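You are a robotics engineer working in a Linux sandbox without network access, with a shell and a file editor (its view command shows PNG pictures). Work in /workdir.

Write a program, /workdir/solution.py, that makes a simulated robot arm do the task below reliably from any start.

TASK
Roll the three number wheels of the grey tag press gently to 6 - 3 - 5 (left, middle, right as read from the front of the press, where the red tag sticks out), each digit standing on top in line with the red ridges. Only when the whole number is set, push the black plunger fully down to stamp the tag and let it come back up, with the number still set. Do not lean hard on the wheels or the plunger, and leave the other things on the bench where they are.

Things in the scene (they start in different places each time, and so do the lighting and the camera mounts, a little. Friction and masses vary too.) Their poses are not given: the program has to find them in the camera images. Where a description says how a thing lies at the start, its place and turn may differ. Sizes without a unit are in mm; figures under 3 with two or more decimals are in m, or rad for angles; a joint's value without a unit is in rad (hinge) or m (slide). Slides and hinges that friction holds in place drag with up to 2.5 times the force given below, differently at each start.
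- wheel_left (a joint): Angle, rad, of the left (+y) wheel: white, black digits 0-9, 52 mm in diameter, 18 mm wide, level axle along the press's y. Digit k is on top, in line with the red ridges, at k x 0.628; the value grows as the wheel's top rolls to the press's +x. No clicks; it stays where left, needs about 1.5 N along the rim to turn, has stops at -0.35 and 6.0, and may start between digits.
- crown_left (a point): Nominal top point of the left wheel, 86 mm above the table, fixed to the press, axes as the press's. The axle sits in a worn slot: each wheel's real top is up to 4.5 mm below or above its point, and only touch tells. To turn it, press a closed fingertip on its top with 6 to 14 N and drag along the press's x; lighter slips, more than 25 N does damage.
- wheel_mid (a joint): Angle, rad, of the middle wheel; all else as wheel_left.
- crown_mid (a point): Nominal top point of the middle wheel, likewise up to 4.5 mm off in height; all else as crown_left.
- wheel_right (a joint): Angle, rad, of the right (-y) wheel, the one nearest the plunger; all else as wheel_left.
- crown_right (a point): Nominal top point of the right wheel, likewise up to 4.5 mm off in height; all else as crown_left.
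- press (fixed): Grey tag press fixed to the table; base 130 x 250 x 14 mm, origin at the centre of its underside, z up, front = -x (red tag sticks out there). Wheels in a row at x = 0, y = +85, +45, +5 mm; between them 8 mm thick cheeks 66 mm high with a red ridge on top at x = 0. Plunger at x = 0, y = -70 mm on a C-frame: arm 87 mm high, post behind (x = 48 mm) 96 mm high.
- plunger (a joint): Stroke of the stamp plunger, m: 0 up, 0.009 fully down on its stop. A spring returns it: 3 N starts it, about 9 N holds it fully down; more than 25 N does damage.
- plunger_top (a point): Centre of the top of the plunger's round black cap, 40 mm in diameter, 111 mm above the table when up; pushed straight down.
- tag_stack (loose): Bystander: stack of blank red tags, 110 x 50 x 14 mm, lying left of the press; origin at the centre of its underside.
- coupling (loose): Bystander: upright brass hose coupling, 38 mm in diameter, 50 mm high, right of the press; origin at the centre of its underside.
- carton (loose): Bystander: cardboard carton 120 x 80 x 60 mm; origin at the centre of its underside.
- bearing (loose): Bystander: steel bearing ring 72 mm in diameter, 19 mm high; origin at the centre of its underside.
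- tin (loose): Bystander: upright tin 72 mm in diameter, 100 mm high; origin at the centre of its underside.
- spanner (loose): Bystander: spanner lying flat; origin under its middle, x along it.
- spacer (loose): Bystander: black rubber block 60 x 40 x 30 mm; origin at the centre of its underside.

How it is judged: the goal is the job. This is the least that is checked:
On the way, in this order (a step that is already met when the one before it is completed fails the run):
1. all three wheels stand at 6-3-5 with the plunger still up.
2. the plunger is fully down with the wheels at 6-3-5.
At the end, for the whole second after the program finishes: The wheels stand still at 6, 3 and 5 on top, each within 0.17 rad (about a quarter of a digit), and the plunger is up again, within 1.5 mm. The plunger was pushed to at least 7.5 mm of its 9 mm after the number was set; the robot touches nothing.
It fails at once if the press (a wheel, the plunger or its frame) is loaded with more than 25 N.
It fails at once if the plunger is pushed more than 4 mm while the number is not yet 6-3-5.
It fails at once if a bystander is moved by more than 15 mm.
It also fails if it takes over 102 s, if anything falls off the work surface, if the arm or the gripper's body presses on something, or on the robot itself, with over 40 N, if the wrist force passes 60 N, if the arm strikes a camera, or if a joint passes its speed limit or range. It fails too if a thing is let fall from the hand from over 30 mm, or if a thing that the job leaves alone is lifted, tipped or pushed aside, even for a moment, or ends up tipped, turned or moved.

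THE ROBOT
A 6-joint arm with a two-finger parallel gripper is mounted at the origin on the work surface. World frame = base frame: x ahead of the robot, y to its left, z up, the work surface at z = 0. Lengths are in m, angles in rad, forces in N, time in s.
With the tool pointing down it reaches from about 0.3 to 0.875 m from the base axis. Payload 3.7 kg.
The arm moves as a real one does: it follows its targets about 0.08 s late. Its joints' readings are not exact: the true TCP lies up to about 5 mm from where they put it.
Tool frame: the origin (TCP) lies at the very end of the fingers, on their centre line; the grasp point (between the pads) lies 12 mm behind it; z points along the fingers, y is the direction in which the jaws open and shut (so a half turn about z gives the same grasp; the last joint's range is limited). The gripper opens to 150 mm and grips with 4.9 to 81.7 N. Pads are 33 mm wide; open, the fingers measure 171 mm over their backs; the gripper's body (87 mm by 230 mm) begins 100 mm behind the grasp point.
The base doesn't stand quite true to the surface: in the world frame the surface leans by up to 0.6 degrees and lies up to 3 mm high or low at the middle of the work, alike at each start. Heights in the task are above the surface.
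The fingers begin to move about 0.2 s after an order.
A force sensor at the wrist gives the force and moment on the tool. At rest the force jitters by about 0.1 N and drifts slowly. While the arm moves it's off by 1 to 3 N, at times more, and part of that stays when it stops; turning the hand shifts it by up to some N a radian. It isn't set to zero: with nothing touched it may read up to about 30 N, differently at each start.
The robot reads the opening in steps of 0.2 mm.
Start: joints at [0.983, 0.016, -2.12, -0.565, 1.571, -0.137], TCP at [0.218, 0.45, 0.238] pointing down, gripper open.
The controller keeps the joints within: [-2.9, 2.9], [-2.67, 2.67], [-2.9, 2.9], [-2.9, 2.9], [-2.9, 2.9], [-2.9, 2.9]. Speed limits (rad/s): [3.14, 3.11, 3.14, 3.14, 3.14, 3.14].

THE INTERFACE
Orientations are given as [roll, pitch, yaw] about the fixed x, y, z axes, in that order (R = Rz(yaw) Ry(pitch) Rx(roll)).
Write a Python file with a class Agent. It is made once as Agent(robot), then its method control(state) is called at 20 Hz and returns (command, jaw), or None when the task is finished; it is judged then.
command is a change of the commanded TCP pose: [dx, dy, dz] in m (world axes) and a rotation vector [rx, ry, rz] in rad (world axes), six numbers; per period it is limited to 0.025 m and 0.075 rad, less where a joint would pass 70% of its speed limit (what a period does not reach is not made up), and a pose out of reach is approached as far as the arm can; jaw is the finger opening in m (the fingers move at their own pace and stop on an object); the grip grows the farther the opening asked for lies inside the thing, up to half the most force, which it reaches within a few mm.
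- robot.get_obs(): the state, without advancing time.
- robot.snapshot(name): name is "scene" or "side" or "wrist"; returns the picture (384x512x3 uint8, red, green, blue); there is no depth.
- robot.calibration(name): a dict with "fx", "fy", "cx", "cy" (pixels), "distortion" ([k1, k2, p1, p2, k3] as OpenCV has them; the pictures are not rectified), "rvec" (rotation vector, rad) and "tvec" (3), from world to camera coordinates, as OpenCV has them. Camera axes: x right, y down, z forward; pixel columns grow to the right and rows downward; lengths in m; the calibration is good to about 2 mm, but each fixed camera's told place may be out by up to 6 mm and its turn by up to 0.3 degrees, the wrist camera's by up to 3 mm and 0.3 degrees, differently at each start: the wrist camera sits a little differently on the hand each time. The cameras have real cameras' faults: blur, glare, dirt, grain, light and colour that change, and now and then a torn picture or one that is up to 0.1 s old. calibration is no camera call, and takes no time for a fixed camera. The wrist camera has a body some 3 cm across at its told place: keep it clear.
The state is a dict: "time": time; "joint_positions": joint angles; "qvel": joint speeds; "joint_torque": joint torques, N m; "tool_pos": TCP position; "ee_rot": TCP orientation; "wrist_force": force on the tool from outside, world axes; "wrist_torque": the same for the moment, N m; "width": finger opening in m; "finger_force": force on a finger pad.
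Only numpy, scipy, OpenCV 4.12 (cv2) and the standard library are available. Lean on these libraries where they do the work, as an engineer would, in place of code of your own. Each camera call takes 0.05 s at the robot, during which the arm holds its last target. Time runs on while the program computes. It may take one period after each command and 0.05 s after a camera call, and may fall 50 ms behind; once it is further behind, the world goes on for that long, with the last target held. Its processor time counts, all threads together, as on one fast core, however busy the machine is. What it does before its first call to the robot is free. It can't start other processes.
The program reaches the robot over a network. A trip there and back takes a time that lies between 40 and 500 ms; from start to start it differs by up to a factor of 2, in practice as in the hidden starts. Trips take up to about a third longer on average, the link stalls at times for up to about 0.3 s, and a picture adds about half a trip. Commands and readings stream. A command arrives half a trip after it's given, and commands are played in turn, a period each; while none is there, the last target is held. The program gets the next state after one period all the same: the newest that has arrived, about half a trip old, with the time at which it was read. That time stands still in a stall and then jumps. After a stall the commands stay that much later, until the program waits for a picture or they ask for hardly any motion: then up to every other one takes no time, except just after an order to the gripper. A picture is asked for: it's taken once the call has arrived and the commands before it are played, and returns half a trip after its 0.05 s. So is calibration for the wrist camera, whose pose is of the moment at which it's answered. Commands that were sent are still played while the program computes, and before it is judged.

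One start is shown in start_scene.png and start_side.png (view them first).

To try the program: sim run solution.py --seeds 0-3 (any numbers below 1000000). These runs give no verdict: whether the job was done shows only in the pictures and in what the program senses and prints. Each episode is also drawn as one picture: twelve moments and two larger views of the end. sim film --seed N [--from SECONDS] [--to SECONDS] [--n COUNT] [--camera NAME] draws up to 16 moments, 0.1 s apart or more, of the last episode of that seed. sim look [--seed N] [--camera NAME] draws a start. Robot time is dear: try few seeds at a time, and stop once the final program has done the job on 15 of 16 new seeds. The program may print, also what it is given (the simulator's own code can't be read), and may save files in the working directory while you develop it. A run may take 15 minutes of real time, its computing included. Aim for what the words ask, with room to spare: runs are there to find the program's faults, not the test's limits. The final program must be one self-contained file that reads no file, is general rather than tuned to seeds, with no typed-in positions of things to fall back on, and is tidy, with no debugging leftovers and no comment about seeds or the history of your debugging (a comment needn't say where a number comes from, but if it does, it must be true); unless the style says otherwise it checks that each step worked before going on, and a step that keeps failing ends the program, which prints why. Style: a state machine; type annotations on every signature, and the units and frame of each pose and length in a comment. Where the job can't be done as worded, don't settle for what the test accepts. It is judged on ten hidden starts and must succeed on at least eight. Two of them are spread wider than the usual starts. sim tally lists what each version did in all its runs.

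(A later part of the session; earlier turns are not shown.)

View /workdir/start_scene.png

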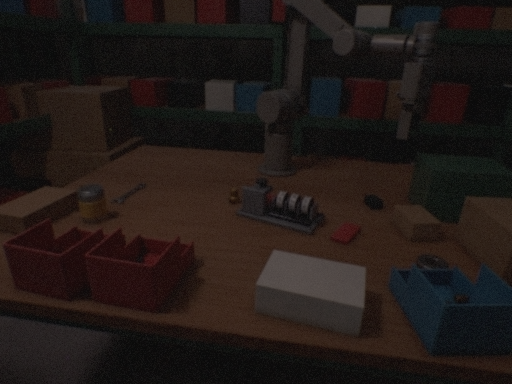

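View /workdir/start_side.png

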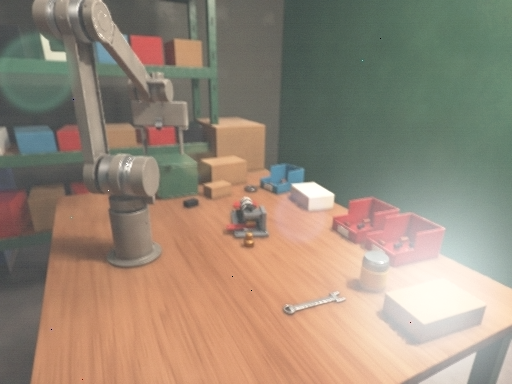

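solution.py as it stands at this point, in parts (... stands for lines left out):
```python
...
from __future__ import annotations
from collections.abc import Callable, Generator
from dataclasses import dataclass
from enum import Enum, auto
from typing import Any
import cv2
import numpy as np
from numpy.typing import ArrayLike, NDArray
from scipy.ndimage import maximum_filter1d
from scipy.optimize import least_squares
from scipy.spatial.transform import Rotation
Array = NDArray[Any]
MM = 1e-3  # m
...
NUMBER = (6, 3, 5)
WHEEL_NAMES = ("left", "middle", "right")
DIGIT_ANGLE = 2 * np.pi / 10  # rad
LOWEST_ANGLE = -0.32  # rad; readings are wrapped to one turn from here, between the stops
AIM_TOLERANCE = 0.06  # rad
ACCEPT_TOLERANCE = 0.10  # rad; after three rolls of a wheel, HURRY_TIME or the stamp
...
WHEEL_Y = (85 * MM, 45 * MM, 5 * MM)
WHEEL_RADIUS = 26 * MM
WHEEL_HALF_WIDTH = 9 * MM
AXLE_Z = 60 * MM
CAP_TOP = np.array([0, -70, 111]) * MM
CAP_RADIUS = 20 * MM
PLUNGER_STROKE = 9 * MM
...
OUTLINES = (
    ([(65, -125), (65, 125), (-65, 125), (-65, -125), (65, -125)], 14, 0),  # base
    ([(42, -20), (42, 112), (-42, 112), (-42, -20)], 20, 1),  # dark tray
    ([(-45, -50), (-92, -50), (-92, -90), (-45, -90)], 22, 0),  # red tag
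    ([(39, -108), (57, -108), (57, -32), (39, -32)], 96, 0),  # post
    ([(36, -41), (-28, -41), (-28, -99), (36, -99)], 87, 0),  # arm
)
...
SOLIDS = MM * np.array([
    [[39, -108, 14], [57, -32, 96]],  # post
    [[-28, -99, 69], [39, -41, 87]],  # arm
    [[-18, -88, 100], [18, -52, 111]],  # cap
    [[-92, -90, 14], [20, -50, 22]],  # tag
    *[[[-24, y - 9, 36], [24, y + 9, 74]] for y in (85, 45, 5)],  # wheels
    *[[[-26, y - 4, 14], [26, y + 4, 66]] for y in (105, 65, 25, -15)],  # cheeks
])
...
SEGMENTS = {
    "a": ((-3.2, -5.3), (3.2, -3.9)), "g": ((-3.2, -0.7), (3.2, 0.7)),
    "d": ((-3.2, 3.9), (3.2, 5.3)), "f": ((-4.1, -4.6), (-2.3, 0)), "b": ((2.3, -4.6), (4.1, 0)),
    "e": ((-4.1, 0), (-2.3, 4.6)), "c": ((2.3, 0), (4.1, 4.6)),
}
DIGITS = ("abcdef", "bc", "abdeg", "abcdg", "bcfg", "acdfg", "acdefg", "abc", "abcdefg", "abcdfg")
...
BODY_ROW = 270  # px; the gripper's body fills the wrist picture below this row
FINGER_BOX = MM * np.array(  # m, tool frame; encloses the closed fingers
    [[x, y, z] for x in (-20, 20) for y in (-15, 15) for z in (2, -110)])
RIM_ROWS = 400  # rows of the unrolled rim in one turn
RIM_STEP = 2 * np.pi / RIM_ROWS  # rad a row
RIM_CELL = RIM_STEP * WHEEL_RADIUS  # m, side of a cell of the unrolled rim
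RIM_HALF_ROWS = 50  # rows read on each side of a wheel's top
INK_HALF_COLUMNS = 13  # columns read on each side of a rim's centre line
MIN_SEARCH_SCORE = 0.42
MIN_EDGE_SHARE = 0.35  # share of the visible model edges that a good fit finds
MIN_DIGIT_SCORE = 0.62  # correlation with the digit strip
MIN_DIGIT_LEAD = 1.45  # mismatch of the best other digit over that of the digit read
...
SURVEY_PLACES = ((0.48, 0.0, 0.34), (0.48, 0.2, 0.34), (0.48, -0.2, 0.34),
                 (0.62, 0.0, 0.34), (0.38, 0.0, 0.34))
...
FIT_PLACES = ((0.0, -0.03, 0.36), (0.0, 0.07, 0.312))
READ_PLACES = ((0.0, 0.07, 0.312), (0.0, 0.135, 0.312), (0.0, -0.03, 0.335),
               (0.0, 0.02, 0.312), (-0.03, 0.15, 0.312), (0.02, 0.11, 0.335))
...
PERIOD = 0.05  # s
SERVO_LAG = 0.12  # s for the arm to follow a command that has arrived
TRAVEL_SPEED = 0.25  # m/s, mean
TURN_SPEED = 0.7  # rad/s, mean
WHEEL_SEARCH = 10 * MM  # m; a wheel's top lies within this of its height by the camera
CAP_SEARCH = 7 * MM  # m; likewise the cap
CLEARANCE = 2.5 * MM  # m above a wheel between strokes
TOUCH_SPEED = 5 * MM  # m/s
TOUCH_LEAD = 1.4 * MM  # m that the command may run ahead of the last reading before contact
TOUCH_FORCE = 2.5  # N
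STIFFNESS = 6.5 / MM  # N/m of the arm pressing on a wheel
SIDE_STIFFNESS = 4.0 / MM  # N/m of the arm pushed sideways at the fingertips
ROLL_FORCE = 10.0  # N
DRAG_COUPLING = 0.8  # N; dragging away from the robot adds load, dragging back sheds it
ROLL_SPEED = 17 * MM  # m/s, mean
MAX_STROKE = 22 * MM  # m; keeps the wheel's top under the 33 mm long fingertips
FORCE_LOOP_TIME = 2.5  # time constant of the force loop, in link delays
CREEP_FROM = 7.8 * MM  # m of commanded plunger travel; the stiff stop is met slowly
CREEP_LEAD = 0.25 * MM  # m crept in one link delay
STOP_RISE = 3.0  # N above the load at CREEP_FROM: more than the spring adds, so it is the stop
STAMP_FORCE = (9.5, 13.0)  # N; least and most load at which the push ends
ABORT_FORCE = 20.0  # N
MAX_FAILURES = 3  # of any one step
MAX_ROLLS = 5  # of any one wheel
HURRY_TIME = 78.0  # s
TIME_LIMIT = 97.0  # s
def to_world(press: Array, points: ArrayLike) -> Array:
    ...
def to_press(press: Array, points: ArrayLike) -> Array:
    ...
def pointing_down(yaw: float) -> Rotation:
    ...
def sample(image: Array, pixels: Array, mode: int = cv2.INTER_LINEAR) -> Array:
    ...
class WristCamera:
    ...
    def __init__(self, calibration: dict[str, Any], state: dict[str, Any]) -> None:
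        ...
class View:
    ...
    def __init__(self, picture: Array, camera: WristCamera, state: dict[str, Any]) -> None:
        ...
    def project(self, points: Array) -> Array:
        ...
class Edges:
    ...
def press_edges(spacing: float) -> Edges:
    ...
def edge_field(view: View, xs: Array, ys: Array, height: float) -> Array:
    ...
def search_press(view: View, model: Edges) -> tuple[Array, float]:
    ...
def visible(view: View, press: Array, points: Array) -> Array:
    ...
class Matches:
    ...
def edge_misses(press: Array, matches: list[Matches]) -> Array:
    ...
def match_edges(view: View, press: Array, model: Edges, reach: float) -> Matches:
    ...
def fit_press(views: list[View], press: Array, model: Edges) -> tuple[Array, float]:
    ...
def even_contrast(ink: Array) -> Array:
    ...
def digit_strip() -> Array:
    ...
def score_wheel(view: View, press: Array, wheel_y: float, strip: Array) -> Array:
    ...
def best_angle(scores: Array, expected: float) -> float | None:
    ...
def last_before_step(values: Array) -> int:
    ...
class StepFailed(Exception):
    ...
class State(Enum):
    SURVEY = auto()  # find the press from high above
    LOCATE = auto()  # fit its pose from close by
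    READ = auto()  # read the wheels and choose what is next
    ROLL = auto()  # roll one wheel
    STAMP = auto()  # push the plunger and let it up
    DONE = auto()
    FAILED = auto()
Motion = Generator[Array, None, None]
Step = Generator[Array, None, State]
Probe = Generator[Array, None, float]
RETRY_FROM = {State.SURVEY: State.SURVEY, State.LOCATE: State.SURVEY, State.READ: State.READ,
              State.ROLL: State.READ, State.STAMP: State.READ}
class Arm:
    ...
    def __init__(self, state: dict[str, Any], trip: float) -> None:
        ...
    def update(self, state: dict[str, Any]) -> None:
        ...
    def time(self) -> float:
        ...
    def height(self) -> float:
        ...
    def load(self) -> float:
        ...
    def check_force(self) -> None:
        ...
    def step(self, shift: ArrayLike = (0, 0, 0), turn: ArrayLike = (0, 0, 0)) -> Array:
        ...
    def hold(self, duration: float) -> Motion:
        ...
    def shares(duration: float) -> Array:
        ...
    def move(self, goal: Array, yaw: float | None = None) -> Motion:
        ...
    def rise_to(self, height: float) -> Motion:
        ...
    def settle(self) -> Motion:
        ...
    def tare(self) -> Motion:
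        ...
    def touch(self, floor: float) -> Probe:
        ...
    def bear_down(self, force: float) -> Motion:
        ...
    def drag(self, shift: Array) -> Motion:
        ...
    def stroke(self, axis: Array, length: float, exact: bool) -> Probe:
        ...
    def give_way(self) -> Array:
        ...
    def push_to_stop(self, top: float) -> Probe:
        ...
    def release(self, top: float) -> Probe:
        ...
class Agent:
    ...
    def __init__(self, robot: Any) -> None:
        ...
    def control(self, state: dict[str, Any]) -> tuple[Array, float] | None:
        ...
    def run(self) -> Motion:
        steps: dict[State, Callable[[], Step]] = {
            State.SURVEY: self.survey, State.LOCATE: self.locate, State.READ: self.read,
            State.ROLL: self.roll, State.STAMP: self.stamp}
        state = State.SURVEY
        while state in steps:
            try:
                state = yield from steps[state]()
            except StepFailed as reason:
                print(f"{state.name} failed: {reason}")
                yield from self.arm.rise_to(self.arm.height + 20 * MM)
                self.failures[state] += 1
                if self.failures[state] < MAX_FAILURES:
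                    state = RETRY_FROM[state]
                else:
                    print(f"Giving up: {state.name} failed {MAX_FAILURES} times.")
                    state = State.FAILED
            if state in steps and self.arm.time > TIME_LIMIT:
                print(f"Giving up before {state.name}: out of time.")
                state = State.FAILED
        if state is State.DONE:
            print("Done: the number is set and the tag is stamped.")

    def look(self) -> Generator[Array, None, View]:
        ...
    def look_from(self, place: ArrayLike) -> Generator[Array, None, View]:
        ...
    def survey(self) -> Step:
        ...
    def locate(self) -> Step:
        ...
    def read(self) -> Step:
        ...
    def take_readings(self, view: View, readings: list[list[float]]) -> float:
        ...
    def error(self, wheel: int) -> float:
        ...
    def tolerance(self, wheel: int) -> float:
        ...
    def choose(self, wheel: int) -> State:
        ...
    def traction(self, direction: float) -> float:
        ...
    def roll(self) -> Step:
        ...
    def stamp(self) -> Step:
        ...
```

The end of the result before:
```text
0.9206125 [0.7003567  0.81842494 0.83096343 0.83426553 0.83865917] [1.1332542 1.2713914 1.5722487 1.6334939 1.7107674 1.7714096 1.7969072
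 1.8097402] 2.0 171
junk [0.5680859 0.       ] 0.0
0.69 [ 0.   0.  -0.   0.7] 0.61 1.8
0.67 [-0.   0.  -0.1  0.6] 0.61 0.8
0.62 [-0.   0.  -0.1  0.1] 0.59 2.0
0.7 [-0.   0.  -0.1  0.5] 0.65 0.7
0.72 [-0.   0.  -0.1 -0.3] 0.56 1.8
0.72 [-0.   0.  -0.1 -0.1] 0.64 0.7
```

```bash
cd /workdir; python3 - <<'E'
s=open('solution.py').read()
a='''            print("Done: the number is set and the tag is stamped.")
'''
assert a in s
s=s.replace(a,'''            digits = " - ".join(f"{angle / DIGIT_ANGLE:.2f}" for angle in self.angles)
            print(f"Done: the tag is stamped and the wheels read {digits}.")
''')
open('solution.py','w').write(s)
E
sed -n '/^class StepFailed/,$p' solution.py; sim run solution.py --seeds 100-107
```

```text
class StepFailed(Exception):
    """A step's check did not pass."""


class State(Enum):
    SURVEY = auto()  # find the press from high above
    LOCATE = auto()  # fit its pose from close by
    READ = auto()  # read the wheels and choose what is next
    ROLL = auto()  # roll one wheel
    STAMP = auto()  # push the plunger and let it up
    DONE = auto()
    FAILED = auto()


# Generators that yield one TCP step (m, world frame, then a rotation vector in rad) a period.
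Motion = Generator[Array, None, None]
Step = Generator[Array, None, State]
Probe = Generator[Array, None, float]

RETRY_FROM = {State.SURVEY: State.SURVEY, State.LOCATE: State.SURVEY, State.READ: State.READ,
              State.ROLL: State.READ, State.STAMP: State.READ}


class Arm:
    """Motion and touch primitives that allow for the link's delay and stalls."""

    def __init__(self, state: dict[str, Any], trip: float) -> None:
        self.state = state
        self.fresh = True  # whether the state is newer than the last period's
        self.delay = trip + SERVO_LAG  # s from a command to the reading of its effect
        self.target = np.array(state["tool_pos"])  # m, world frame; commanded TCP
        self.turn = Rotation.from_euler("xyz", state["ee_rot"])  # world frame; commanded
        self.zero = np.array(state["wrist_force"])  # N, world frame; read with nothing touched
        self.offset = 0.0  # m by which the measured TCP rests above the commanded one

    def update(self, state: dict[str, Any]) -> None:
        self.fresh = state["time"] > self.state["time"]
        self.state = state

    @property
    def time(self) -> float:
        """Time (s) of the newest reading."""
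        return float(self.state["time"])

    @property
    def height(self) -> float:
        """Measured TCP height (m, world frame)."""
        return float(self.state["tool_pos"][2])

    @property
    def load(self) -> float:
        """Force (N) with which the fingertips press down."""
        return float(self.state["wrist_force"][2] - self.zero[2])

    def check_force(self) -> None:
        force = np.linalg.norm(self.state["wrist_force"] - self.zero)
        if force > ABORT_FORCE:
            raise StepFailed(f"the contact force rose to {force:.0f} N")

    def step(self, shift: ArrayLike = (0, 0, 0), turn: ArrayLike = (0, 0, 0)) -> Array:
        """Command for a shift (m) and a rotation vector (rad), both in the world frame."""
        self.target = self.target + shift
        self.turn = Rotation.from_rotvec(turn) * self.turn
        return np.concatenate([shift, turn]).astype(float)

    def hold(self, duration: float) -> Motion:
        """Stand still for a duration (s), not counting stalls."""
        left = int(np.ceil(duration / PERIOD))
        while left:
            yield self.step()
            left -= self.fresh

    @staticmethod
    def shares(duration: float) -> Array:
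        """Share of a smooth move of this duration (s) that falls in each period."""
        phase = np.linspace(0, 1, int(np.ceil(duration / PERIOD)) + 1)
        return np.diff(phase ** 2 * (3 - 2 * phase))

    def move(self, goal: Array, yaw: float | None = None) -> Motion:
        """Go straight to goal (m, world frame), and turn to yaw (rad) if one is given."""
        shift = goal - self.target
        turn = np.zeros(3) if yaw is None else (pointing_down(yaw) * self.turn.inv()).as_rotvec()
        distance = np.linalg.norm(shift)
        duration = max(0.3 + 2 * np.sqrt(distance), distance / TRAVEL_SPEED,
                       np.linalg.norm(turn) / TURN_SPEED)
        for share in self.shares(duration):
            yield self.step(share * shift, share * turn)

    def rise_to(self, height: float) -> Motion:
        """Go straight up to a height (m, world frame) if below it."""
        if self.target[2] < height - 0.5 * MM:
            yield from self.move(np.array([*self.target[:2], height]))

    def settle(self) -> Motion:
        """Wait until the readings show the TCP at rest on its target."""
        for _ in range(60):
            before = self.state["tool_pos"]  # m, world frame
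            yield from self.hold(PERIOD)
            now = self.state["tool_pos"]  # m, world frame
            at_rest = np.linalg.norm(now - before) < 0.15 * MM
            if at_rest and np.linalg.norm(now - self.target) < 3 * MM:
                return
        self.target = np.array(self.state["tool_pos"])
        self.turn = Rotation.from_euler("xyz", self.state["ee_rot"])
        raise StepFailed("the arm did not reach its target")

    def tare(self) -> Motion:
        """Zero the force reading; the fingertips must be clear."""
        yield from self.settle()
        readings = []
        for _ in range(3):
            yield from self.hold(PERIOD)
            readings.append(self.state["wrist_force"])
        self.zero = np.mean(readings, axis=0)
        self.offset = self.height - self.target[2]

    def touch(self, floor: float) -> Probe:
        """Go down until contact; return the TCP height where it began (m, world frame, as floor).

        The command stays within TOUCH_LEAD of the last reading, which bounds the
        force of the contact however late the readings come.
        """
        yield from self.tare()
        deadline = self.time + 12
        heights, loads = [self.height], [0.0]
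        while loads[-1] < TOUCH_FORCE:
            self.check_force()
            if self.height < floor or self.time > deadline:
                raise StepFailed("nothing was felt at the expected height")
            room = self.target[2] - (self.height - self.offset - TOUCH_LEAD)
            yield self.step((0, 0, -np.clip(room, 0, TOUCH_SPEED * PERIOD)))
            heights.append(self.height)
            loads.append(self.load)
        return heights[last_before_step(np.array(loads))]

    def bear_down(self, force: float) -> Motion:
        """Bring the load close to a force (N)."""
        for _ in range(6):
            yield from self.hold(self.delay)
            self.check_force()
            excess = self.load - force
            if abs(excess) < 1.5:
                return
            for share in self.shares(2 * PERIOD):
                yield self.step((0, 0, share * np.clip(excess / STIFFNESS, -0.8 * MM, MM)))
        raise StepFailed("the force on the wheel did not settle")

    def drag(self, shift: Array) -> Motion:
        """Move by a level shift (m, world frame) while holding ROLL_FORCE."""
        gain = PERIOD / (STIFFNESS * FORCE_LOOP_TIME * self.delay)  # m/N a period
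        for share in self.shares(0.2 + np.linalg.norm(shift) / ROLL_SPEED):
            self.check_force()
            rise = gain * np.clip(self.load - ROLL_FORCE, -4, 8) if self.fresh else 0.0
            yield self.step(share * shift + (0, 0, rise))

    def stroke(self, axis: Array, length: float, exact: bool) -> Probe:
        """From first contact, drag by length (m) along a level axis (world frame).

        The wrist flexes under load, so the distance (m) returned is the measured one.
        An exact stroke goes on until that is the length asked for.
        """
        start = self.state["tool_pos"]  # m, world frame
        direction = np.sign(length)
        yield from self.bear_down(ROLL_FORCE - direction * DRAG_COUPLING)
        for _ in range(4 if exact else 1):
            left = length - (self.state["tool_pos"] - start) @ axis
            if left * direction < 0.5 * MM:
                break
            yield from self.drag(left * axis)
            yield from self.hold(self.delay + PERIOD)
        return float((self.state["tool_pos"] - start) @ axis)

    def give_way(self) -> Array:
        """Level shift (m, world frame) for one period that eases the sideways force."""
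        force = np.clip(self.state["wrist_force"] - self.zero, -5, 5) * (1, 1, 0)
        return self.fresh * force * PERIOD / (SIDE_STIFFNESS * FORCE_LOOP_TIME * self.delay)

    def push_to_stop(self, top: float) -> Probe:
        """Push the plunger home from top (m, world frame); return how far it went (m)."""
        start = top - self.offset  # m, world frame; commanded height at the top
        least, most = STAMP_FORCE
        while start - self.target[2] < CREEP_FROM and self.load < most:
            yield self.step(self.give_way() - (0, 0, TOUCH_SPEED * PERIOD * self.fresh))
        yield from self.hold(self.delay)
        at_stop = np.clip(self.load + STOP_RISE, least, most)  # N
        creep = CREEP_LEAD * PERIOD / self.delay  # m a period
        while self.load < (at_stop if top - self.height > PLUNGER_STROKE - MM else most):
            self.check_force()
            if start - self.target[2] > PLUNGER_STROKE + 5 * MM:
                raise StepFailed("the plunger's stop was not felt")
            yield self.step(self.give_way() - (0, 0, creep * self.fresh))
        yield from self.hold(self.delay + 0.1)
        return top - self.height

    def release(self, top: float) -> Probe:
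        """Rise past top; return the height at which contact ended (both m, world frame)."""
        readings = []
        while self.target[2] < top + 5 * MM:
            readings.append((self.height, self.load))
            yield self.step(self.give_way() + (0, 0, 2 * TOUCH_SPEED * PERIOD * self.fresh))
        for _ in range(int(self.delay / PERIOD)):
            readings.append((self.height, self.load))
            yield from self.hold(PERIOD)
        free = np.median([load for _, load in readings[-3:]])  # N
        return max((height for height, load in readings if load > free + 0.8), default=-np.inf)


class Agent:
    """State machine: SURVEY, LOCATE, READ, (ROLL, READ) until set, STAMP, READ, DONE."""

    def __init__(self, robot: Any) -> None:
        cv2.setNumThreads(1)
        self.coarse_model = press_edges(10 * MM)
        self.fine_model = press_edges(4 * MM)
        self.strip = digit_strip()
        self.robot = robot
        state = robot.get_obs()
        self.camera = WristCamera(robot.calibration("wrist"), state)
        now = robot.get_obs()
        self.arm = Arm(now, trip=max(now["time"] - state["time"], 0.15))
        self.press = np.zeros(4)  # press pose, world frame; set by SURVEY
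        self.angles = np.full(3, np.nan)  # rad; last readings plus what was rolled since
        self.clarity = np.full(len(READ_PLACES), 0.7)  # how well each place last showed them
        self.wheel = 0  # the wheel to roll next
        self.tops: dict[int, float] = {}  # m, world frame; TCP height at each touched wheel
        self.first_angles = np.full(3, np.nan)  # rad; each wheel's angle before it was rolled
        self.dragged = np.zeros(3)  # m along the press's x that each wheel was dragged
        self.rolls = [0, 0, 0]
        self.stamped = False
        self.failures = dict.fromkeys(State, 0)
        self.program = self.run()

    def control(self, state: dict[str, Any]) -> tuple[Array, float] | None:
        self.arm.update(state)
        command = next(self.program, None)
        return None if command is None else (command, 0.0)  # the jaws stay shut

    def run(self) -> Motion:
        steps: dict[State, Callable[[], Step]] = {
            State.SURVEY: self.survey, State.LOCATE: self.locate, State.READ: self.read,
            State.ROLL: self.roll, State.STAMP: self.stamp}
        state = State.SURVEY
        while state in steps:
            try:
                state = yield from steps[state]()
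            except StepFailed as reason:
                print(f"{state.name} failed: {reason}")
                yield from self.arm.rise_to(self.arm.height + 20 * MM)
                self.failures[state] += 1
                if self.failures[state] < MAX_FAILURES:
                    state = RETRY_FROM[state]
                else:
                    print(f"Giving up: {state.name} failed {MAX_FAILURES} times.")
                    state = State.FAILED
            if state in steps and self.arm.time > TIME_LIMIT:
                print(f"Giving up before {state.name}: out of time.")
                state = State.FAILED
        if state is State.DONE:
            digits = " - ".join(f"{angle / DIGIT_ANGLE:.2f}" for angle in self.angles)
            print(f"Done: the tag is stamped and the wheels read {digits}.")

    def look(self) -> Generator[Array, None, View]:
        """Take a wrist picture once the arm is at rest."""
        yield from self.arm.settle()
        picture = self.robot.snapshot("wrist")
        return View(picture, self.camera, self.robot.get_obs())

    def look_from(self, place: ArrayLike) -> Generator[Array, None, View]:
        """Take a picture with the camera at place (m, press frame)."""
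        yaw = self.press[3]
        goal = to_world(self.press, place) - pointing_down(yaw).apply(self.camera.place)
        yield from self.arm.move(goal, yaw)
        return (yield from self.look())

    def survey(self) -> Step:
        """Sweep the bench with the wrist camera until the press is found."""
        for place in SURVEY_PLACES:
            yield from self.arm.move(np.array(place), 0.0)
            view = yield from self.look()
            press, score = search_press(view, self.coarse_model)
            if score < MIN_SEARCH_SCORE:
                continue
            press, share = fit_press([view], press, self.fine_model)
            if share > MIN_EDGE_SHARE:
                self.press = press * [1, 1, 0, 1]  # its height is not reliable from so far
                return State.LOCATE
        raise StepFailed("the press was not found")

    def locate(self) -> Step:
        """Fit the press on close pictures, cross-checked by a fresh search in the first."""
        views = []
        for place in FIT_PLACES:
            views.append((yield from self.look_from(place)))
        press, share = fit_press(views, self.press, self.fine_model)
        second_guess, _ = search_press(views[0], self.coarse_model)
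        other, other_share = fit_press(views, second_guess, self.fine_model)
        if other_share > share:
            press, share = other, other_share
        if share < MIN_EDGE_SHARE or abs(press[2]) > 15 * MM:
            raise StepFailed("the close pictures do not fit the press")
        self.press = press
        return State.READ

    def read(self) -> Step:
        """Read the wheels, from the clearest places first.

        One picture is enough to roll a wheel by; to count as set it needs two that agree.
        """
        readings: list[list[float]] = [[], [], []]  # rad
        for index in np.argsort(-self.clarity, kind="stable"):
            if self.arm.time > TIME_LIMIT:
                break
            view = yield from self.look_from(READ_PLACES[index])
            self.clarity[index] = self.take_readings(view, readings)
            confirmed = 0
            for wheel, angles in enumerate(readings):
                if not angles:
                    continue
                self.angles[wheel] = np.median(angles)
                agreeing = np.count_nonzero(np.abs(angles - self.angles[wheel]) < 0.035)
                if abs(self.error(wheel)) <= self.tolerance(wheel):
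                    confirmed += agreeing >= 2
                elif agreeing >= (2 if self.stamped else 1):
                    return self.choose(wheel)
            if confirmed == len(NUMBER):
                return State.DONE if self.stamped else State.STAMP
        raise StepFailed("the wheels could not be read")

    def take_readings(self, view: View, readings: list[list[float]]) -> float:
        """Add the angles (rad) that a view shows; return the poorest wheel's correlation."""
        press, share = fit_press([view], self.press, self.fine_model)
        if share < MIN_EDGE_SHARE or np.linalg.norm(press[:3] - self.press[:3]) > 6 * MM:
            return 0.0
        curves = [score_wheel(view, press, y, self.strip) for y in WHEEL_Y]
        for angles, scores, expected in zip(readings, curves, self.angles):
            angle = best_angle(scores, expected)
            if angle is not None:
                angles.append(angle)
        return min(float(scores.max()) for scores in curves)

    def error(self, wheel: int) -> float:
        """Angle (rad) that a wheel has yet to turn."""
        return NUMBER[wheel] * DIGIT_ANGLE - self.angles[wheel]

    def tolerance(self, wheel: int) -> float:
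        """Error (rad) within which a wheel counts as set."""
        lenient = self.stamped or self.rolls[wheel] >= 3 or self.arm.time > HURRY_TIME
        return ACCEPT_TOLERANCE if lenient else AIM_TOLERANCE

    def choose(self, wheel: int) -> State:
        """Make this the wheel to roll, unless it has had all its tries."""
        if self.rolls[wheel] == MAX_ROLLS:
            print(f"Giving up: the {WHEEL_NAMES[wheel]} wheel is still "
                  f"{self.error(wheel):.2f} rad off after {MAX_ROLLS} tries.")
            return State.FAILED
        if not self.rolls[wheel]:
            self.first_angles[wheel] = self.angles[wheel]
        self.wheel = wheel
        self.rolls[wheel] += 1
        self.stamped = False
        return State.ROLL

    def traction(self, direction: float) -> float:
        """Share of the fingertips' travel that the rims have followed in this direction."""
        alike = self.dragged * direction > 0
        turned = np.abs(self.angles - self.first_angles)[alike].sum() * WHEEL_RADIUS  # m
        dragged = np.abs(self.dragged[alike]).sum()  # m
        prior = 5 * MM  # m of travel without slip, which steadies the ratio at first
        return float(np.clip((turned + prior) / (dragged + prior), 0.7, 1.05))

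    def roll(self) -> Step:
        """Turn the chosen wheel by its error, in equal strokes centred on its top."""
        arm, wheel = self.arm, self.wheel
        crown = to_world(self.press, (0, WHEEL_Y[wheel], AXLE_Z + WHEEL_RADIUS))  # m, world frame
        axis = to_world(self.press, (1, 0, 0)) - self.press[:3]  # the press's x, world frame
        clear = crown[2] + WHEEL_SEARCH  # m, world frame; above every wheel
        lever = WHEEL_RADIUS / self.traction(self.error(wheel))  # m of drag a rad
        count = int(np.ceil(abs(self.error(wheel)) * lever / MAX_STROKE))
        for left in range(count, 0, -1):
            length = np.clip(self.error(wheel) * lever / left,
                             -1.1 * MAX_STROKE, 1.1 * MAX_STROKE)  # m along the axis
            start = crown - axis * length / 2  # m, world frame
            if left == count:
                yield from arm.move(np.array([*start[:2], clear]), self.press[3])
            if wheel in self.tops:
                yield from arm.move(np.array([*start[:2], self.tops[wheel] + CLEARANCE]))
            self.tops[wheel] = yield from arm.touch(crown[2] - WHEEL_SEARCH)
            dragged = yield from arm.stroke(axis, length, exact=left == 1)
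            self.dragged[wheel] += dragged
            self.angles[wheel] += dragged / lever
            yield from arm.rise_to(self.tops[wheel] + CLEARANCE)
        yield from arm.rise_to(clear)
        return State.READ

    def stamp(self) -> Step:
        """Push the plunger onto its stop and follow it back up."""
        arm = self.arm
        cap = to_world(self.press, CAP_TOP)  # m, world frame
        clear = cap[2] + 15 * MM  # m, world frame
        yield from arm.rise_to(clear)
        yield from arm.move(np.array([*cap[:2], clear]), self.press[3])
        yield from arm.move(cap + (0, 0, CAP_SEARCH))
        top = yield from arm.touch(cap[2] - CAP_SEARCH - 3 * MM)  # m, world frame
        travel = yield from arm.push_to_stop(top)  # m
        returned = yield from arm.release(top)  # m, world frame
        yield from arm.rise_to(clear)
        if travel < PLUNGER_STROKE - MM:
            raise StepFailed(f"the plunger went only {travel / MM:.1f} mm down")
        if returned < top - 1.5 * MM:
            raise StepFailed("the plunger did not come back up")
        self.stamped = True
        return State.READ
seed 100: ran (62.95 s, 0.77 s of it while the program computed)
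  peaks (forces smoothed over 0.04 s; joint_speed as a share of its limit): {'wrist_N': 13.44, 'joint_speed': 0.28}
  printed:
    Done: the tag is stamped and the wheels read 6.01 - 3.00 - 4.94.
seed 101: ran (47.05 s, 1.03 s of it while the program computed)
  peaks (forces smoothed over 0.04 s; joint_speed as a share of its limit): {'wrist_N': 11.65, 'joint_speed': 0.28}
  printed:
    Done: the tag is stamped and the wheels read 6.05 - 3.01 - 5.10.
seed 102: ran (49.78 s, 0.95 s of it while the program computed)
  peaks (forces smoothed over 0.04 s; joint_speed as a share of its limit): {'wrist_N': 14.0, 'joint_speed': 0.28}
  printed:
    Done: the tag is stamped and the wheels read 6.00 - 2.97 - 4.95.
seed 103: ran (76.45 s, 1.22 s of it while the program computed)
  peaks (forces smoothed over 0.04 s; joint_speed as a share of its limit): {'wrist_N': 11.55, 'joint_speed': 0.28}
  printed:
    Done: the tag is stamped and the wheels read 5.96 - 2.95 - 4.96.
seed 104: ran (61.16 s, 0.88 s of it while the program computed)
  peaks (forces smoothed over 0.04 s; joint_speed as a share of its limit): {'wrist_N': 12.36, 'joint_speed': 0.28}
  printed:
    Done: the tag is stamped and the wheels read 5.91 - 2.94 - 5.03.
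seed 105: ran (70.63 s, 0.82 s of it while the program computed)
  peaks (forces smoothed over 0.04 s; joint_speed as a share of its limit): {'wrist_N': 12.54, 'joint_speed': 0.28}
  printed:
    Done: the tag is stamped and the wheels read 6.03 - 2.99 - 5.01.
seed 106: ran (73.4 s, 0.78 s of it while the program computed)
  peaks (forces smoothed over 0.04 s; joint_speed as a share of its limit): {'wrist_N': 12.9, 'joint_speed': 0.28}
  printed:
    Done: the tag is stamped and the wheels read 6.00 - 2.96 - 4.96.
seed 107: ran (70.23 s, 0.79 s of it while the program computed)
  peaks (forces smoothed over 0.04 s; joint_speed as a share of its limit): {'wrist_N': 11.64, 'joint_speed': 0.28}
  printed:
    Done: the tag is stamped and the wheels read 6.00 - 2.94 - 5.01.
seed 100 drawn, picture: /workdir/pics/film_29_100.png
seed 101 drawn, picture: /workdir/pics/film_29_101.png
seed 102 drawn, picture: /workdir/pics/film_29_102.png
seed 103 drawn, picture: /workdir/pics/film_29_103.png
seed 104 drawn, picture: /workdir/pics/film_29_104.png
seed 105 drawn, picture: /workdir/pics/film_29_105.png
seed 106 drawn, picture: /workdir/pics/film_29_106.png
seed 107 drawn, picture: /workdir/pics/film_29_107.png
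8 run
```

```bash
cd /workdir; sim run solution.py --seeds 108-115 | grep -v drawn; python3 - <<'E'
import cv2,glob,numpy as np
T=[]
for s in range(100,116):
    im=cv2.imread(glob.glob(f'pics/film_*_{s}.png')[0]); c=cv2.resize(im[735:935,130:600],None,fx=.9,fy=.9,interpolation=cv2.INTER_AREA).copy()
    cv2.putText(c,str(s),(4,18),0,.6,(0,255,255),2); T.append(c)
cv2.imwrite('v.png',np.vstack([np.hstack(T[i:i+4]) for i in range(0,16,4)]))
E
```

View /workdir/v.png

```text
seed 108: ran (63.9 s, 0.69 s of it while the program computed)
  peaks (forces smoothed over 0.04 s; joint_speed as a share of its limit): {'wrist_N': 12.23, 'joint_speed': 0.28}
  printed:
    Done: the tag is stamped and the wheels read 6.03 - 2.97 - 4.95.
seed 109: ran (67.84 s, 0.85 s of it while the program computed)
  peaks (forces smoothed over 0.04 s; joint_speed as a share of its limit): {'wrist_N': 12.41, 'joint_speed': 0.28}
  printed:
    Done: the tag is stamped and the wheels read 5.88 - 2.88 - 4.95.
seed 110: ran (69.46 s, 0.9 s of it while the program computed)
  peaks (forces smoothed over 0.04 s; joint_speed as a share of its limit): {'wrist_N': 13.51, 'joint_speed': 0.28}
  printed:
    Done: the tag is stamped and the wheels read 6.01 - 3.01 - 4.98.
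seed 111: ran (61.8 s, 0.72 s of it while the program computed)
  peaks (forces smoothed over 0.04 s; joint_speed as a share of its limit): {'wrist_N': 11.79, 'joint_speed': 0.28}
  printed:
    Done: the tag is stamped and the wheels read 5.99 - 2.95 - 5.04.
seed 112: ran (74.76 s, 0.74 s of it while the program computed)
  peaks (forces smoothed over 0.04 s; joint_speed as a share of its limit): {'wrist_N': 12.03, 'joint_speed': 0.28}
  printed:
    Done: the tag is stamped and the wheels read 5.99 - 2.93 - 5.03.
seed 113: ran (59.16 s, 0.69 s of it while the program computed)
  peaks (forces smoothed over 0.04 s; joint_speed as a share of its limit): {'wrist_N': 12.11, 'joint_speed': 0.28}
  printed:
    Done: the tag is stamped and the wheels read 5.98 - 2.98 - 5.05.
seed 114: ran (59.08 s, 0.67 s of it while the program computed)
  peaks (forces smoothed over 0.04 s; joint_speed as a share of its limit): {'wrist_N': 11.63, 'joint_speed': 0.28}
  printed:
    Done: the tag is stamped and the wheels read 6.04 - 2.94 - 5.01.
seed 115: ran (59.73 s, 0.78 s of it while the program computed)
  peaks (forces smoothed over 0.04 s; joint_speed as a share of its limit): {'wrist_N': 12.82, 'joint_speed': 0.28}
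  printed:
    Done: the tag is stamped and the wheels read 6.01 - 2.96 - 4.99.
8 run
```

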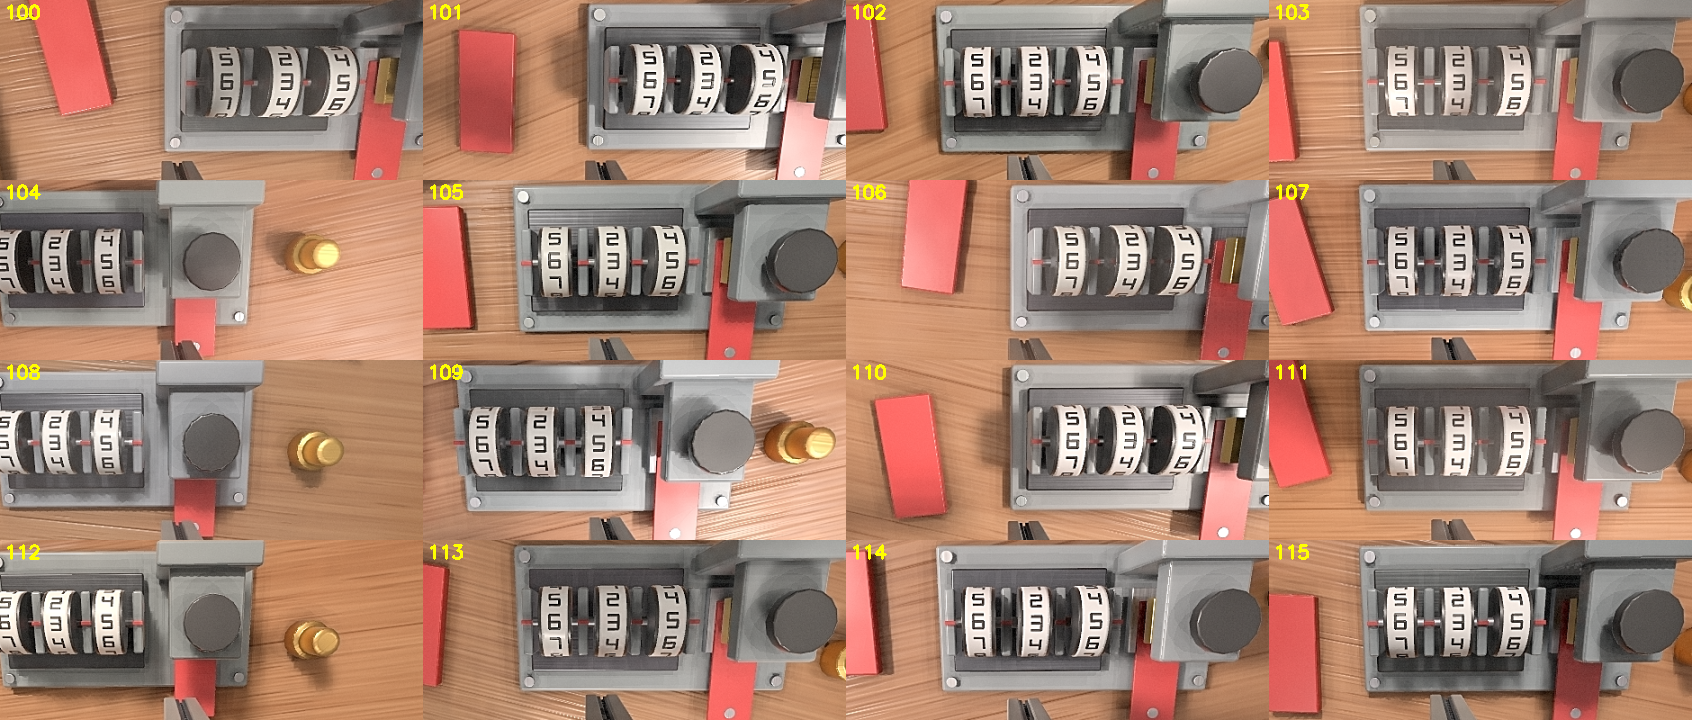

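```bash
cd /workdir; sim tally; sed -n 1,125p solution.py; grep -n -i "seed\|debug\|open(" solution.py; mkdir -p scratch; mv probe*.py dev.py wrap.py vis.py t?.py tune.py ds.py geo.py he.py z.py show.py v.png d scratch/; ls; ls pics/film_*_109.png; cp pics/film_*_109.png scratch/last.png
```

View /workdir/pics/film_29_103.png

```text
version 1, probe.py: 1 runs, on seeds 0; peak wrist force 0 N, highest fall 0 mm, largest shift of a thing to be left alone 0 mm
version 2, probe.py: 3 runs, on seeds 0-2; peak wrist force 1 N, highest fall 0 mm, largest shift of a thing to be left alone 0 mm
version 3, probe.py: 2 runs, on seeds 2-3; peak wrist force 12 N, highest fall 0 mm, largest shift of a thing to be left alone 0 mm
version 4, dev.py: 3 runs, on seeds 0-2; peak wrist force 12 N, highest fall 0 mm, largest shift of a thing to be left alone 0 mm
version 5, dev.py: 3 runs, on seeds 0-2; peak wrist force 32 N, highest fall 0 mm, largest shift of a thing to be left alone 0 mm
version 6, dev.py: 3 runs, on seeds 0-2; peak wrist force 13 N, highest fall 0 mm, largest shift of a thing to be left alone 0 mm
version 7, dev.py: 6 runs, on seeds 10-15; peak wrist force 14 N, highest fall 0 mm, largest shift of a thing to be left alone 0 mm
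version 8, solution.py as it stands: 16 runs, on seeds 100-115; peak wrist force 14 N, highest fall 0 mm, largest shift of a thing to be left alone 0 mm
"""Set the tag press to 6-3-5 and stamp the tag.

The wrist camera finds the press by its edges and reads the wheels; the closed
fingertips roll each wheel under force control and then push the plunger.

Lengths are in m, angles in rad, forces in N and times in s, unless noted. Frames:
  world  the robot's base frame.
  press  origin under the middle of the press's base, z up, front = -x.
  tool   origin at the TCP, z along the fingers.
A "press pose" is [x, y, z, yaw] of the press frame in the world frame.
"""
from __future__ import annotations

from collections.abc import Callable, Generator
from dataclasses import dataclass
from enum import Enum, auto
from typing import Any

import cv2
import numpy as np
from numpy.typing import ArrayLike, NDArray
from scipy.ndimage import maximum_filter1d
from scipy.optimize import least_squares
from scipy.spatial.transform import Rotation

Array = NDArray[Any]
MM = 1e-3  # m

# ---- The job ----
NUMBER = (6, 3, 5)
WHEEL_NAMES = ("left", "middle", "right")
DIGIT_ANGLE = 2 * np.pi / 10  # rad
LOWEST_ANGLE = -0.32  # rad; readings are wrapped to one turn from here, between the stops
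AIM_TOLERANCE = 0.06  # rad
ACCEPT_TOLERANCE = 0.10  # rad; after three rolls of a wheel, HURRY_TIME or the stamp

# ---- The press (m, press frame) ----
WHEEL_Y = (85 * MM, 45 * MM, 5 * MM)
WHEEL_RADIUS = 26 * MM
WHEEL_HALF_WIDTH = 9 * MM
AXLE_Z = 60 * MM
CAP_TOP = np.array([0, -70, 111]) * MM
CAP_RADIUS = 20 * MM
PLUNGER_STROKE = 9 * MM
# Straight edges: corners (x, y) in mm running anticlockwise, height in mm, and polarity
# (+1 brighter outside, 0 either way).
OUTLINES = (
    ([(65, -125), (65, 125), (-65, 125), (-65, -125), (65, -125)], 14, 0),  # base
    ([(42, -20), (42, 112), (-42, 112), (-42, -20)], 20, 1),  # dark tray
    ([(-45, -50), (-92, -50), (-92, -90), (-45, -90)], 22, 0),  # red tag
    ([(39, -108), (57, -108), (57, -32), (39, -32)], 96, 0),  # post
    ([(36, -41), (-28, -41), (-28, -99), (36, -99)], 87, 0),  # arm
)
# Boxes that can hide an edge from the camera: low and high corner.
SOLIDS = MM * np.array([
    [[39, -108, 14], [57, -32, 96]],  # post
    [[-28, -99, 69], [39, -41, 87]],  # arm
    [[-18, -88, 100], [18, -52, 111]],  # cap
    [[-92, -90, 14], [20, -50, 22]],  # tag
    *[[[-24, y - 9, 36], [24, y + 9, 74]] for y in (85, 45, 5)],  # wheels
    *[[[-26, y - 4, 14], [26, y + 4, 66]] for y in (105, 65, 25, -15)],  # cheeks
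])
# Seven-segment digits: opposite corners of each bar in mm, (right, down) from the digit's centre.
SEGMENTS = {
    "a": ((-3.2, -5.3), (3.2, -3.9)), "g": ((-3.2, -0.7), (3.2, 0.7)),
    "d": ((-3.2, 3.9), (3.2, 5.3)), "f": ((-4.1, -4.6), (-2.3, 0)), "b": ((2.3, -4.6), (4.1, 0)),
    "e": ((-4.1, 0), (-2.3, 4.6)), "c": ((2.3, 0), (4.1, 4.6)),
}
DIGITS = ("abcdef", "bc", "abdeg", "abcdg", "bcfg", "acdfg", "acdefg", "abc", "abcdefg", "abcdfg")

# ---- Vision ----
BODY_ROW = 270  # px; the gripper's body fills the wrist picture below this row
FINGER_BOX = MM * np.array(  # m, tool frame; encloses the closed fingers
    [[x, y, z] for x in (-20, 20) for y in (-15, 15) for z in (2, -110)])
RIM_ROWS = 400  # rows of the unrolled rim in one turn
RIM_STEP = 2 * np.pi / RIM_ROWS  # rad a row
RIM_CELL = RIM_STEP * WHEEL_RADIUS  # m, side of a cell of the unrolled rim
RIM_HALF_ROWS = 50  # rows read on each side of a wheel's top
INK_HALF_COLUMNS = 13  # columns read on each side of a rim's centre line
MIN_SEARCH_SCORE = 0.42
MIN_EDGE_SHARE = 0.35  # share of the visible model edges that a good fit finds
MIN_DIGIT_SCORE = 0.62  # correlation with the digit strip
MIN_DIGIT_LEAD = 1.45  # mismatch of the best other digit over that of the digit read
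# TCP places (m, world frame) from which the wrist camera sweeps the bench ahead of the robot.
SURVEY_PLACES = ((0.48, 0.0, 0.34), (0.48, 0.2, 0.34), (0.48, -0.2, 0.34),
                 (0.62, 0.0, 0.34), (0.38, 0.0, 0.34))
# Camera places (m, press frame) for fitting the press and for reading the wheels.
FIT_PLACES = ((0.0, -0.03, 0.36), (0.0, 0.07, 0.312))
READ_PLACES = ((0.0, 0.07, 0.312), (0.0, 0.135, 0.312), (0.0, -0.03, 0.335),
               (0.0, 0.02, 0.312), (-0.03, 0.15, 0.312), (0.02, 0.11, 0.335))

# ---- Motion and touch ----
PERIOD = 0.05  # s
SERVO_LAG = 0.12  # s for the arm to follow a command that has arrived
TRAVEL_SPEED = 0.25  # m/s, mean
TURN_SPEED = 0.7  # rad/s, mean
WHEEL_SEARCH = 10 * MM  # m; a wheel's top lies within this of its height by the camera
CAP_SEARCH = 7 * MM  # m; likewise the cap
CLEARANCE = 2.5 * MM  # m above a wheel between strokes
TOUCH_SPEED = 5 * MM  # m/s
TOUCH_LEAD = 1.4 * MM  # m that the command may run ahead of the last reading before contact
TOUCH_FORCE = 2.5  # N
STIFFNESS = 6.5 / MM  # N/m of the arm pressing on a wheel
SIDE_STIFFNESS = 4.0 / MM  # N/m of the arm pushed sideways at the fingertips
ROLL_FORCE = 10.0  # N
DRAG_COUPLING = 0.8  # N; dragging away from the robot adds load, dragging back sheds it
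ROLL_SPEED = 17 * MM  # m/s, mean
MAX_STROKE = 22 * MM  # m; keeps the wheel's top under the 33 mm long fingertips
FORCE_LOOP_TIME = 2.5  # time constant of the force loop, in link delays
CREEP_FROM = 7.8 * MM  # m of commanded plunger travel; the stiff stop is met slowly
CREEP_LEAD = 0.25 * MM  # m crept in one link delay
STOP_RISE = 3.0  # N above the load at CREEP_FROM: more than the spring adds, so it is the stop
STAMP_FORCE = (9.5, 13.0)  # N; least and most load at which the push ends
ABORT_FORCE = 20.0  # N
MAX_FAILURES = 3  # of any one step
MAX_ROLLS = 5  # of any one wheel
HURRY_TIME = 78.0  # s
TIME_LIMIT = 97.0  # s


def to_world(press: Array, points: ArrayLike) -> Array:
    """Map points (m) from the press frame to the world frame."""
    return np.asarray(points) @ Rotation.from_euler("z", press[3]).as_matrix().T + press[:3]


pics
scratch
solution.py
start_scene.png
start_side.png
pics/film_37_109.png
```

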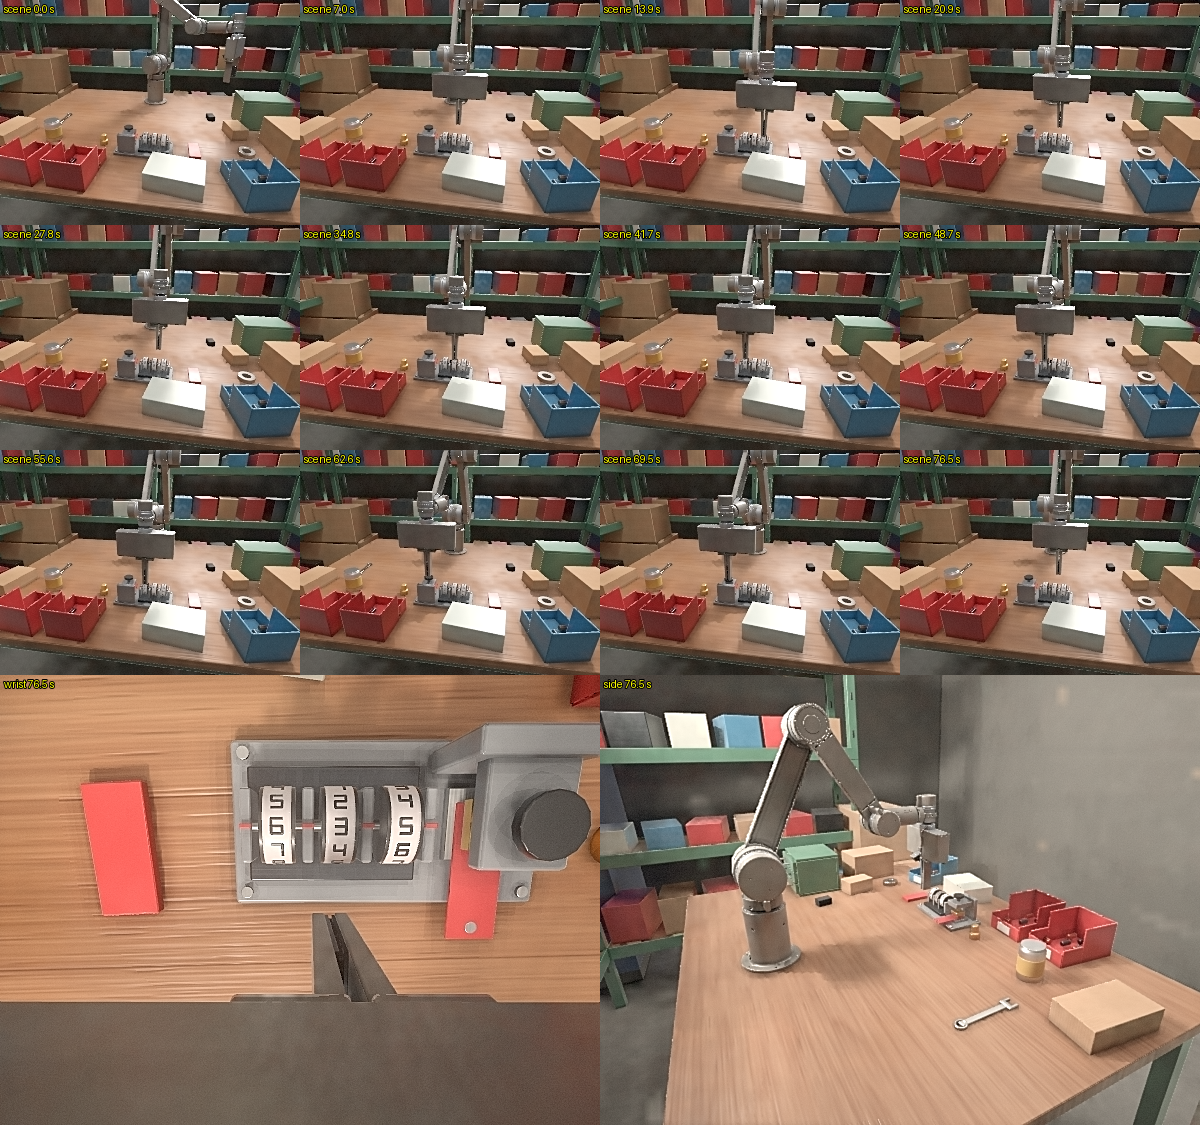

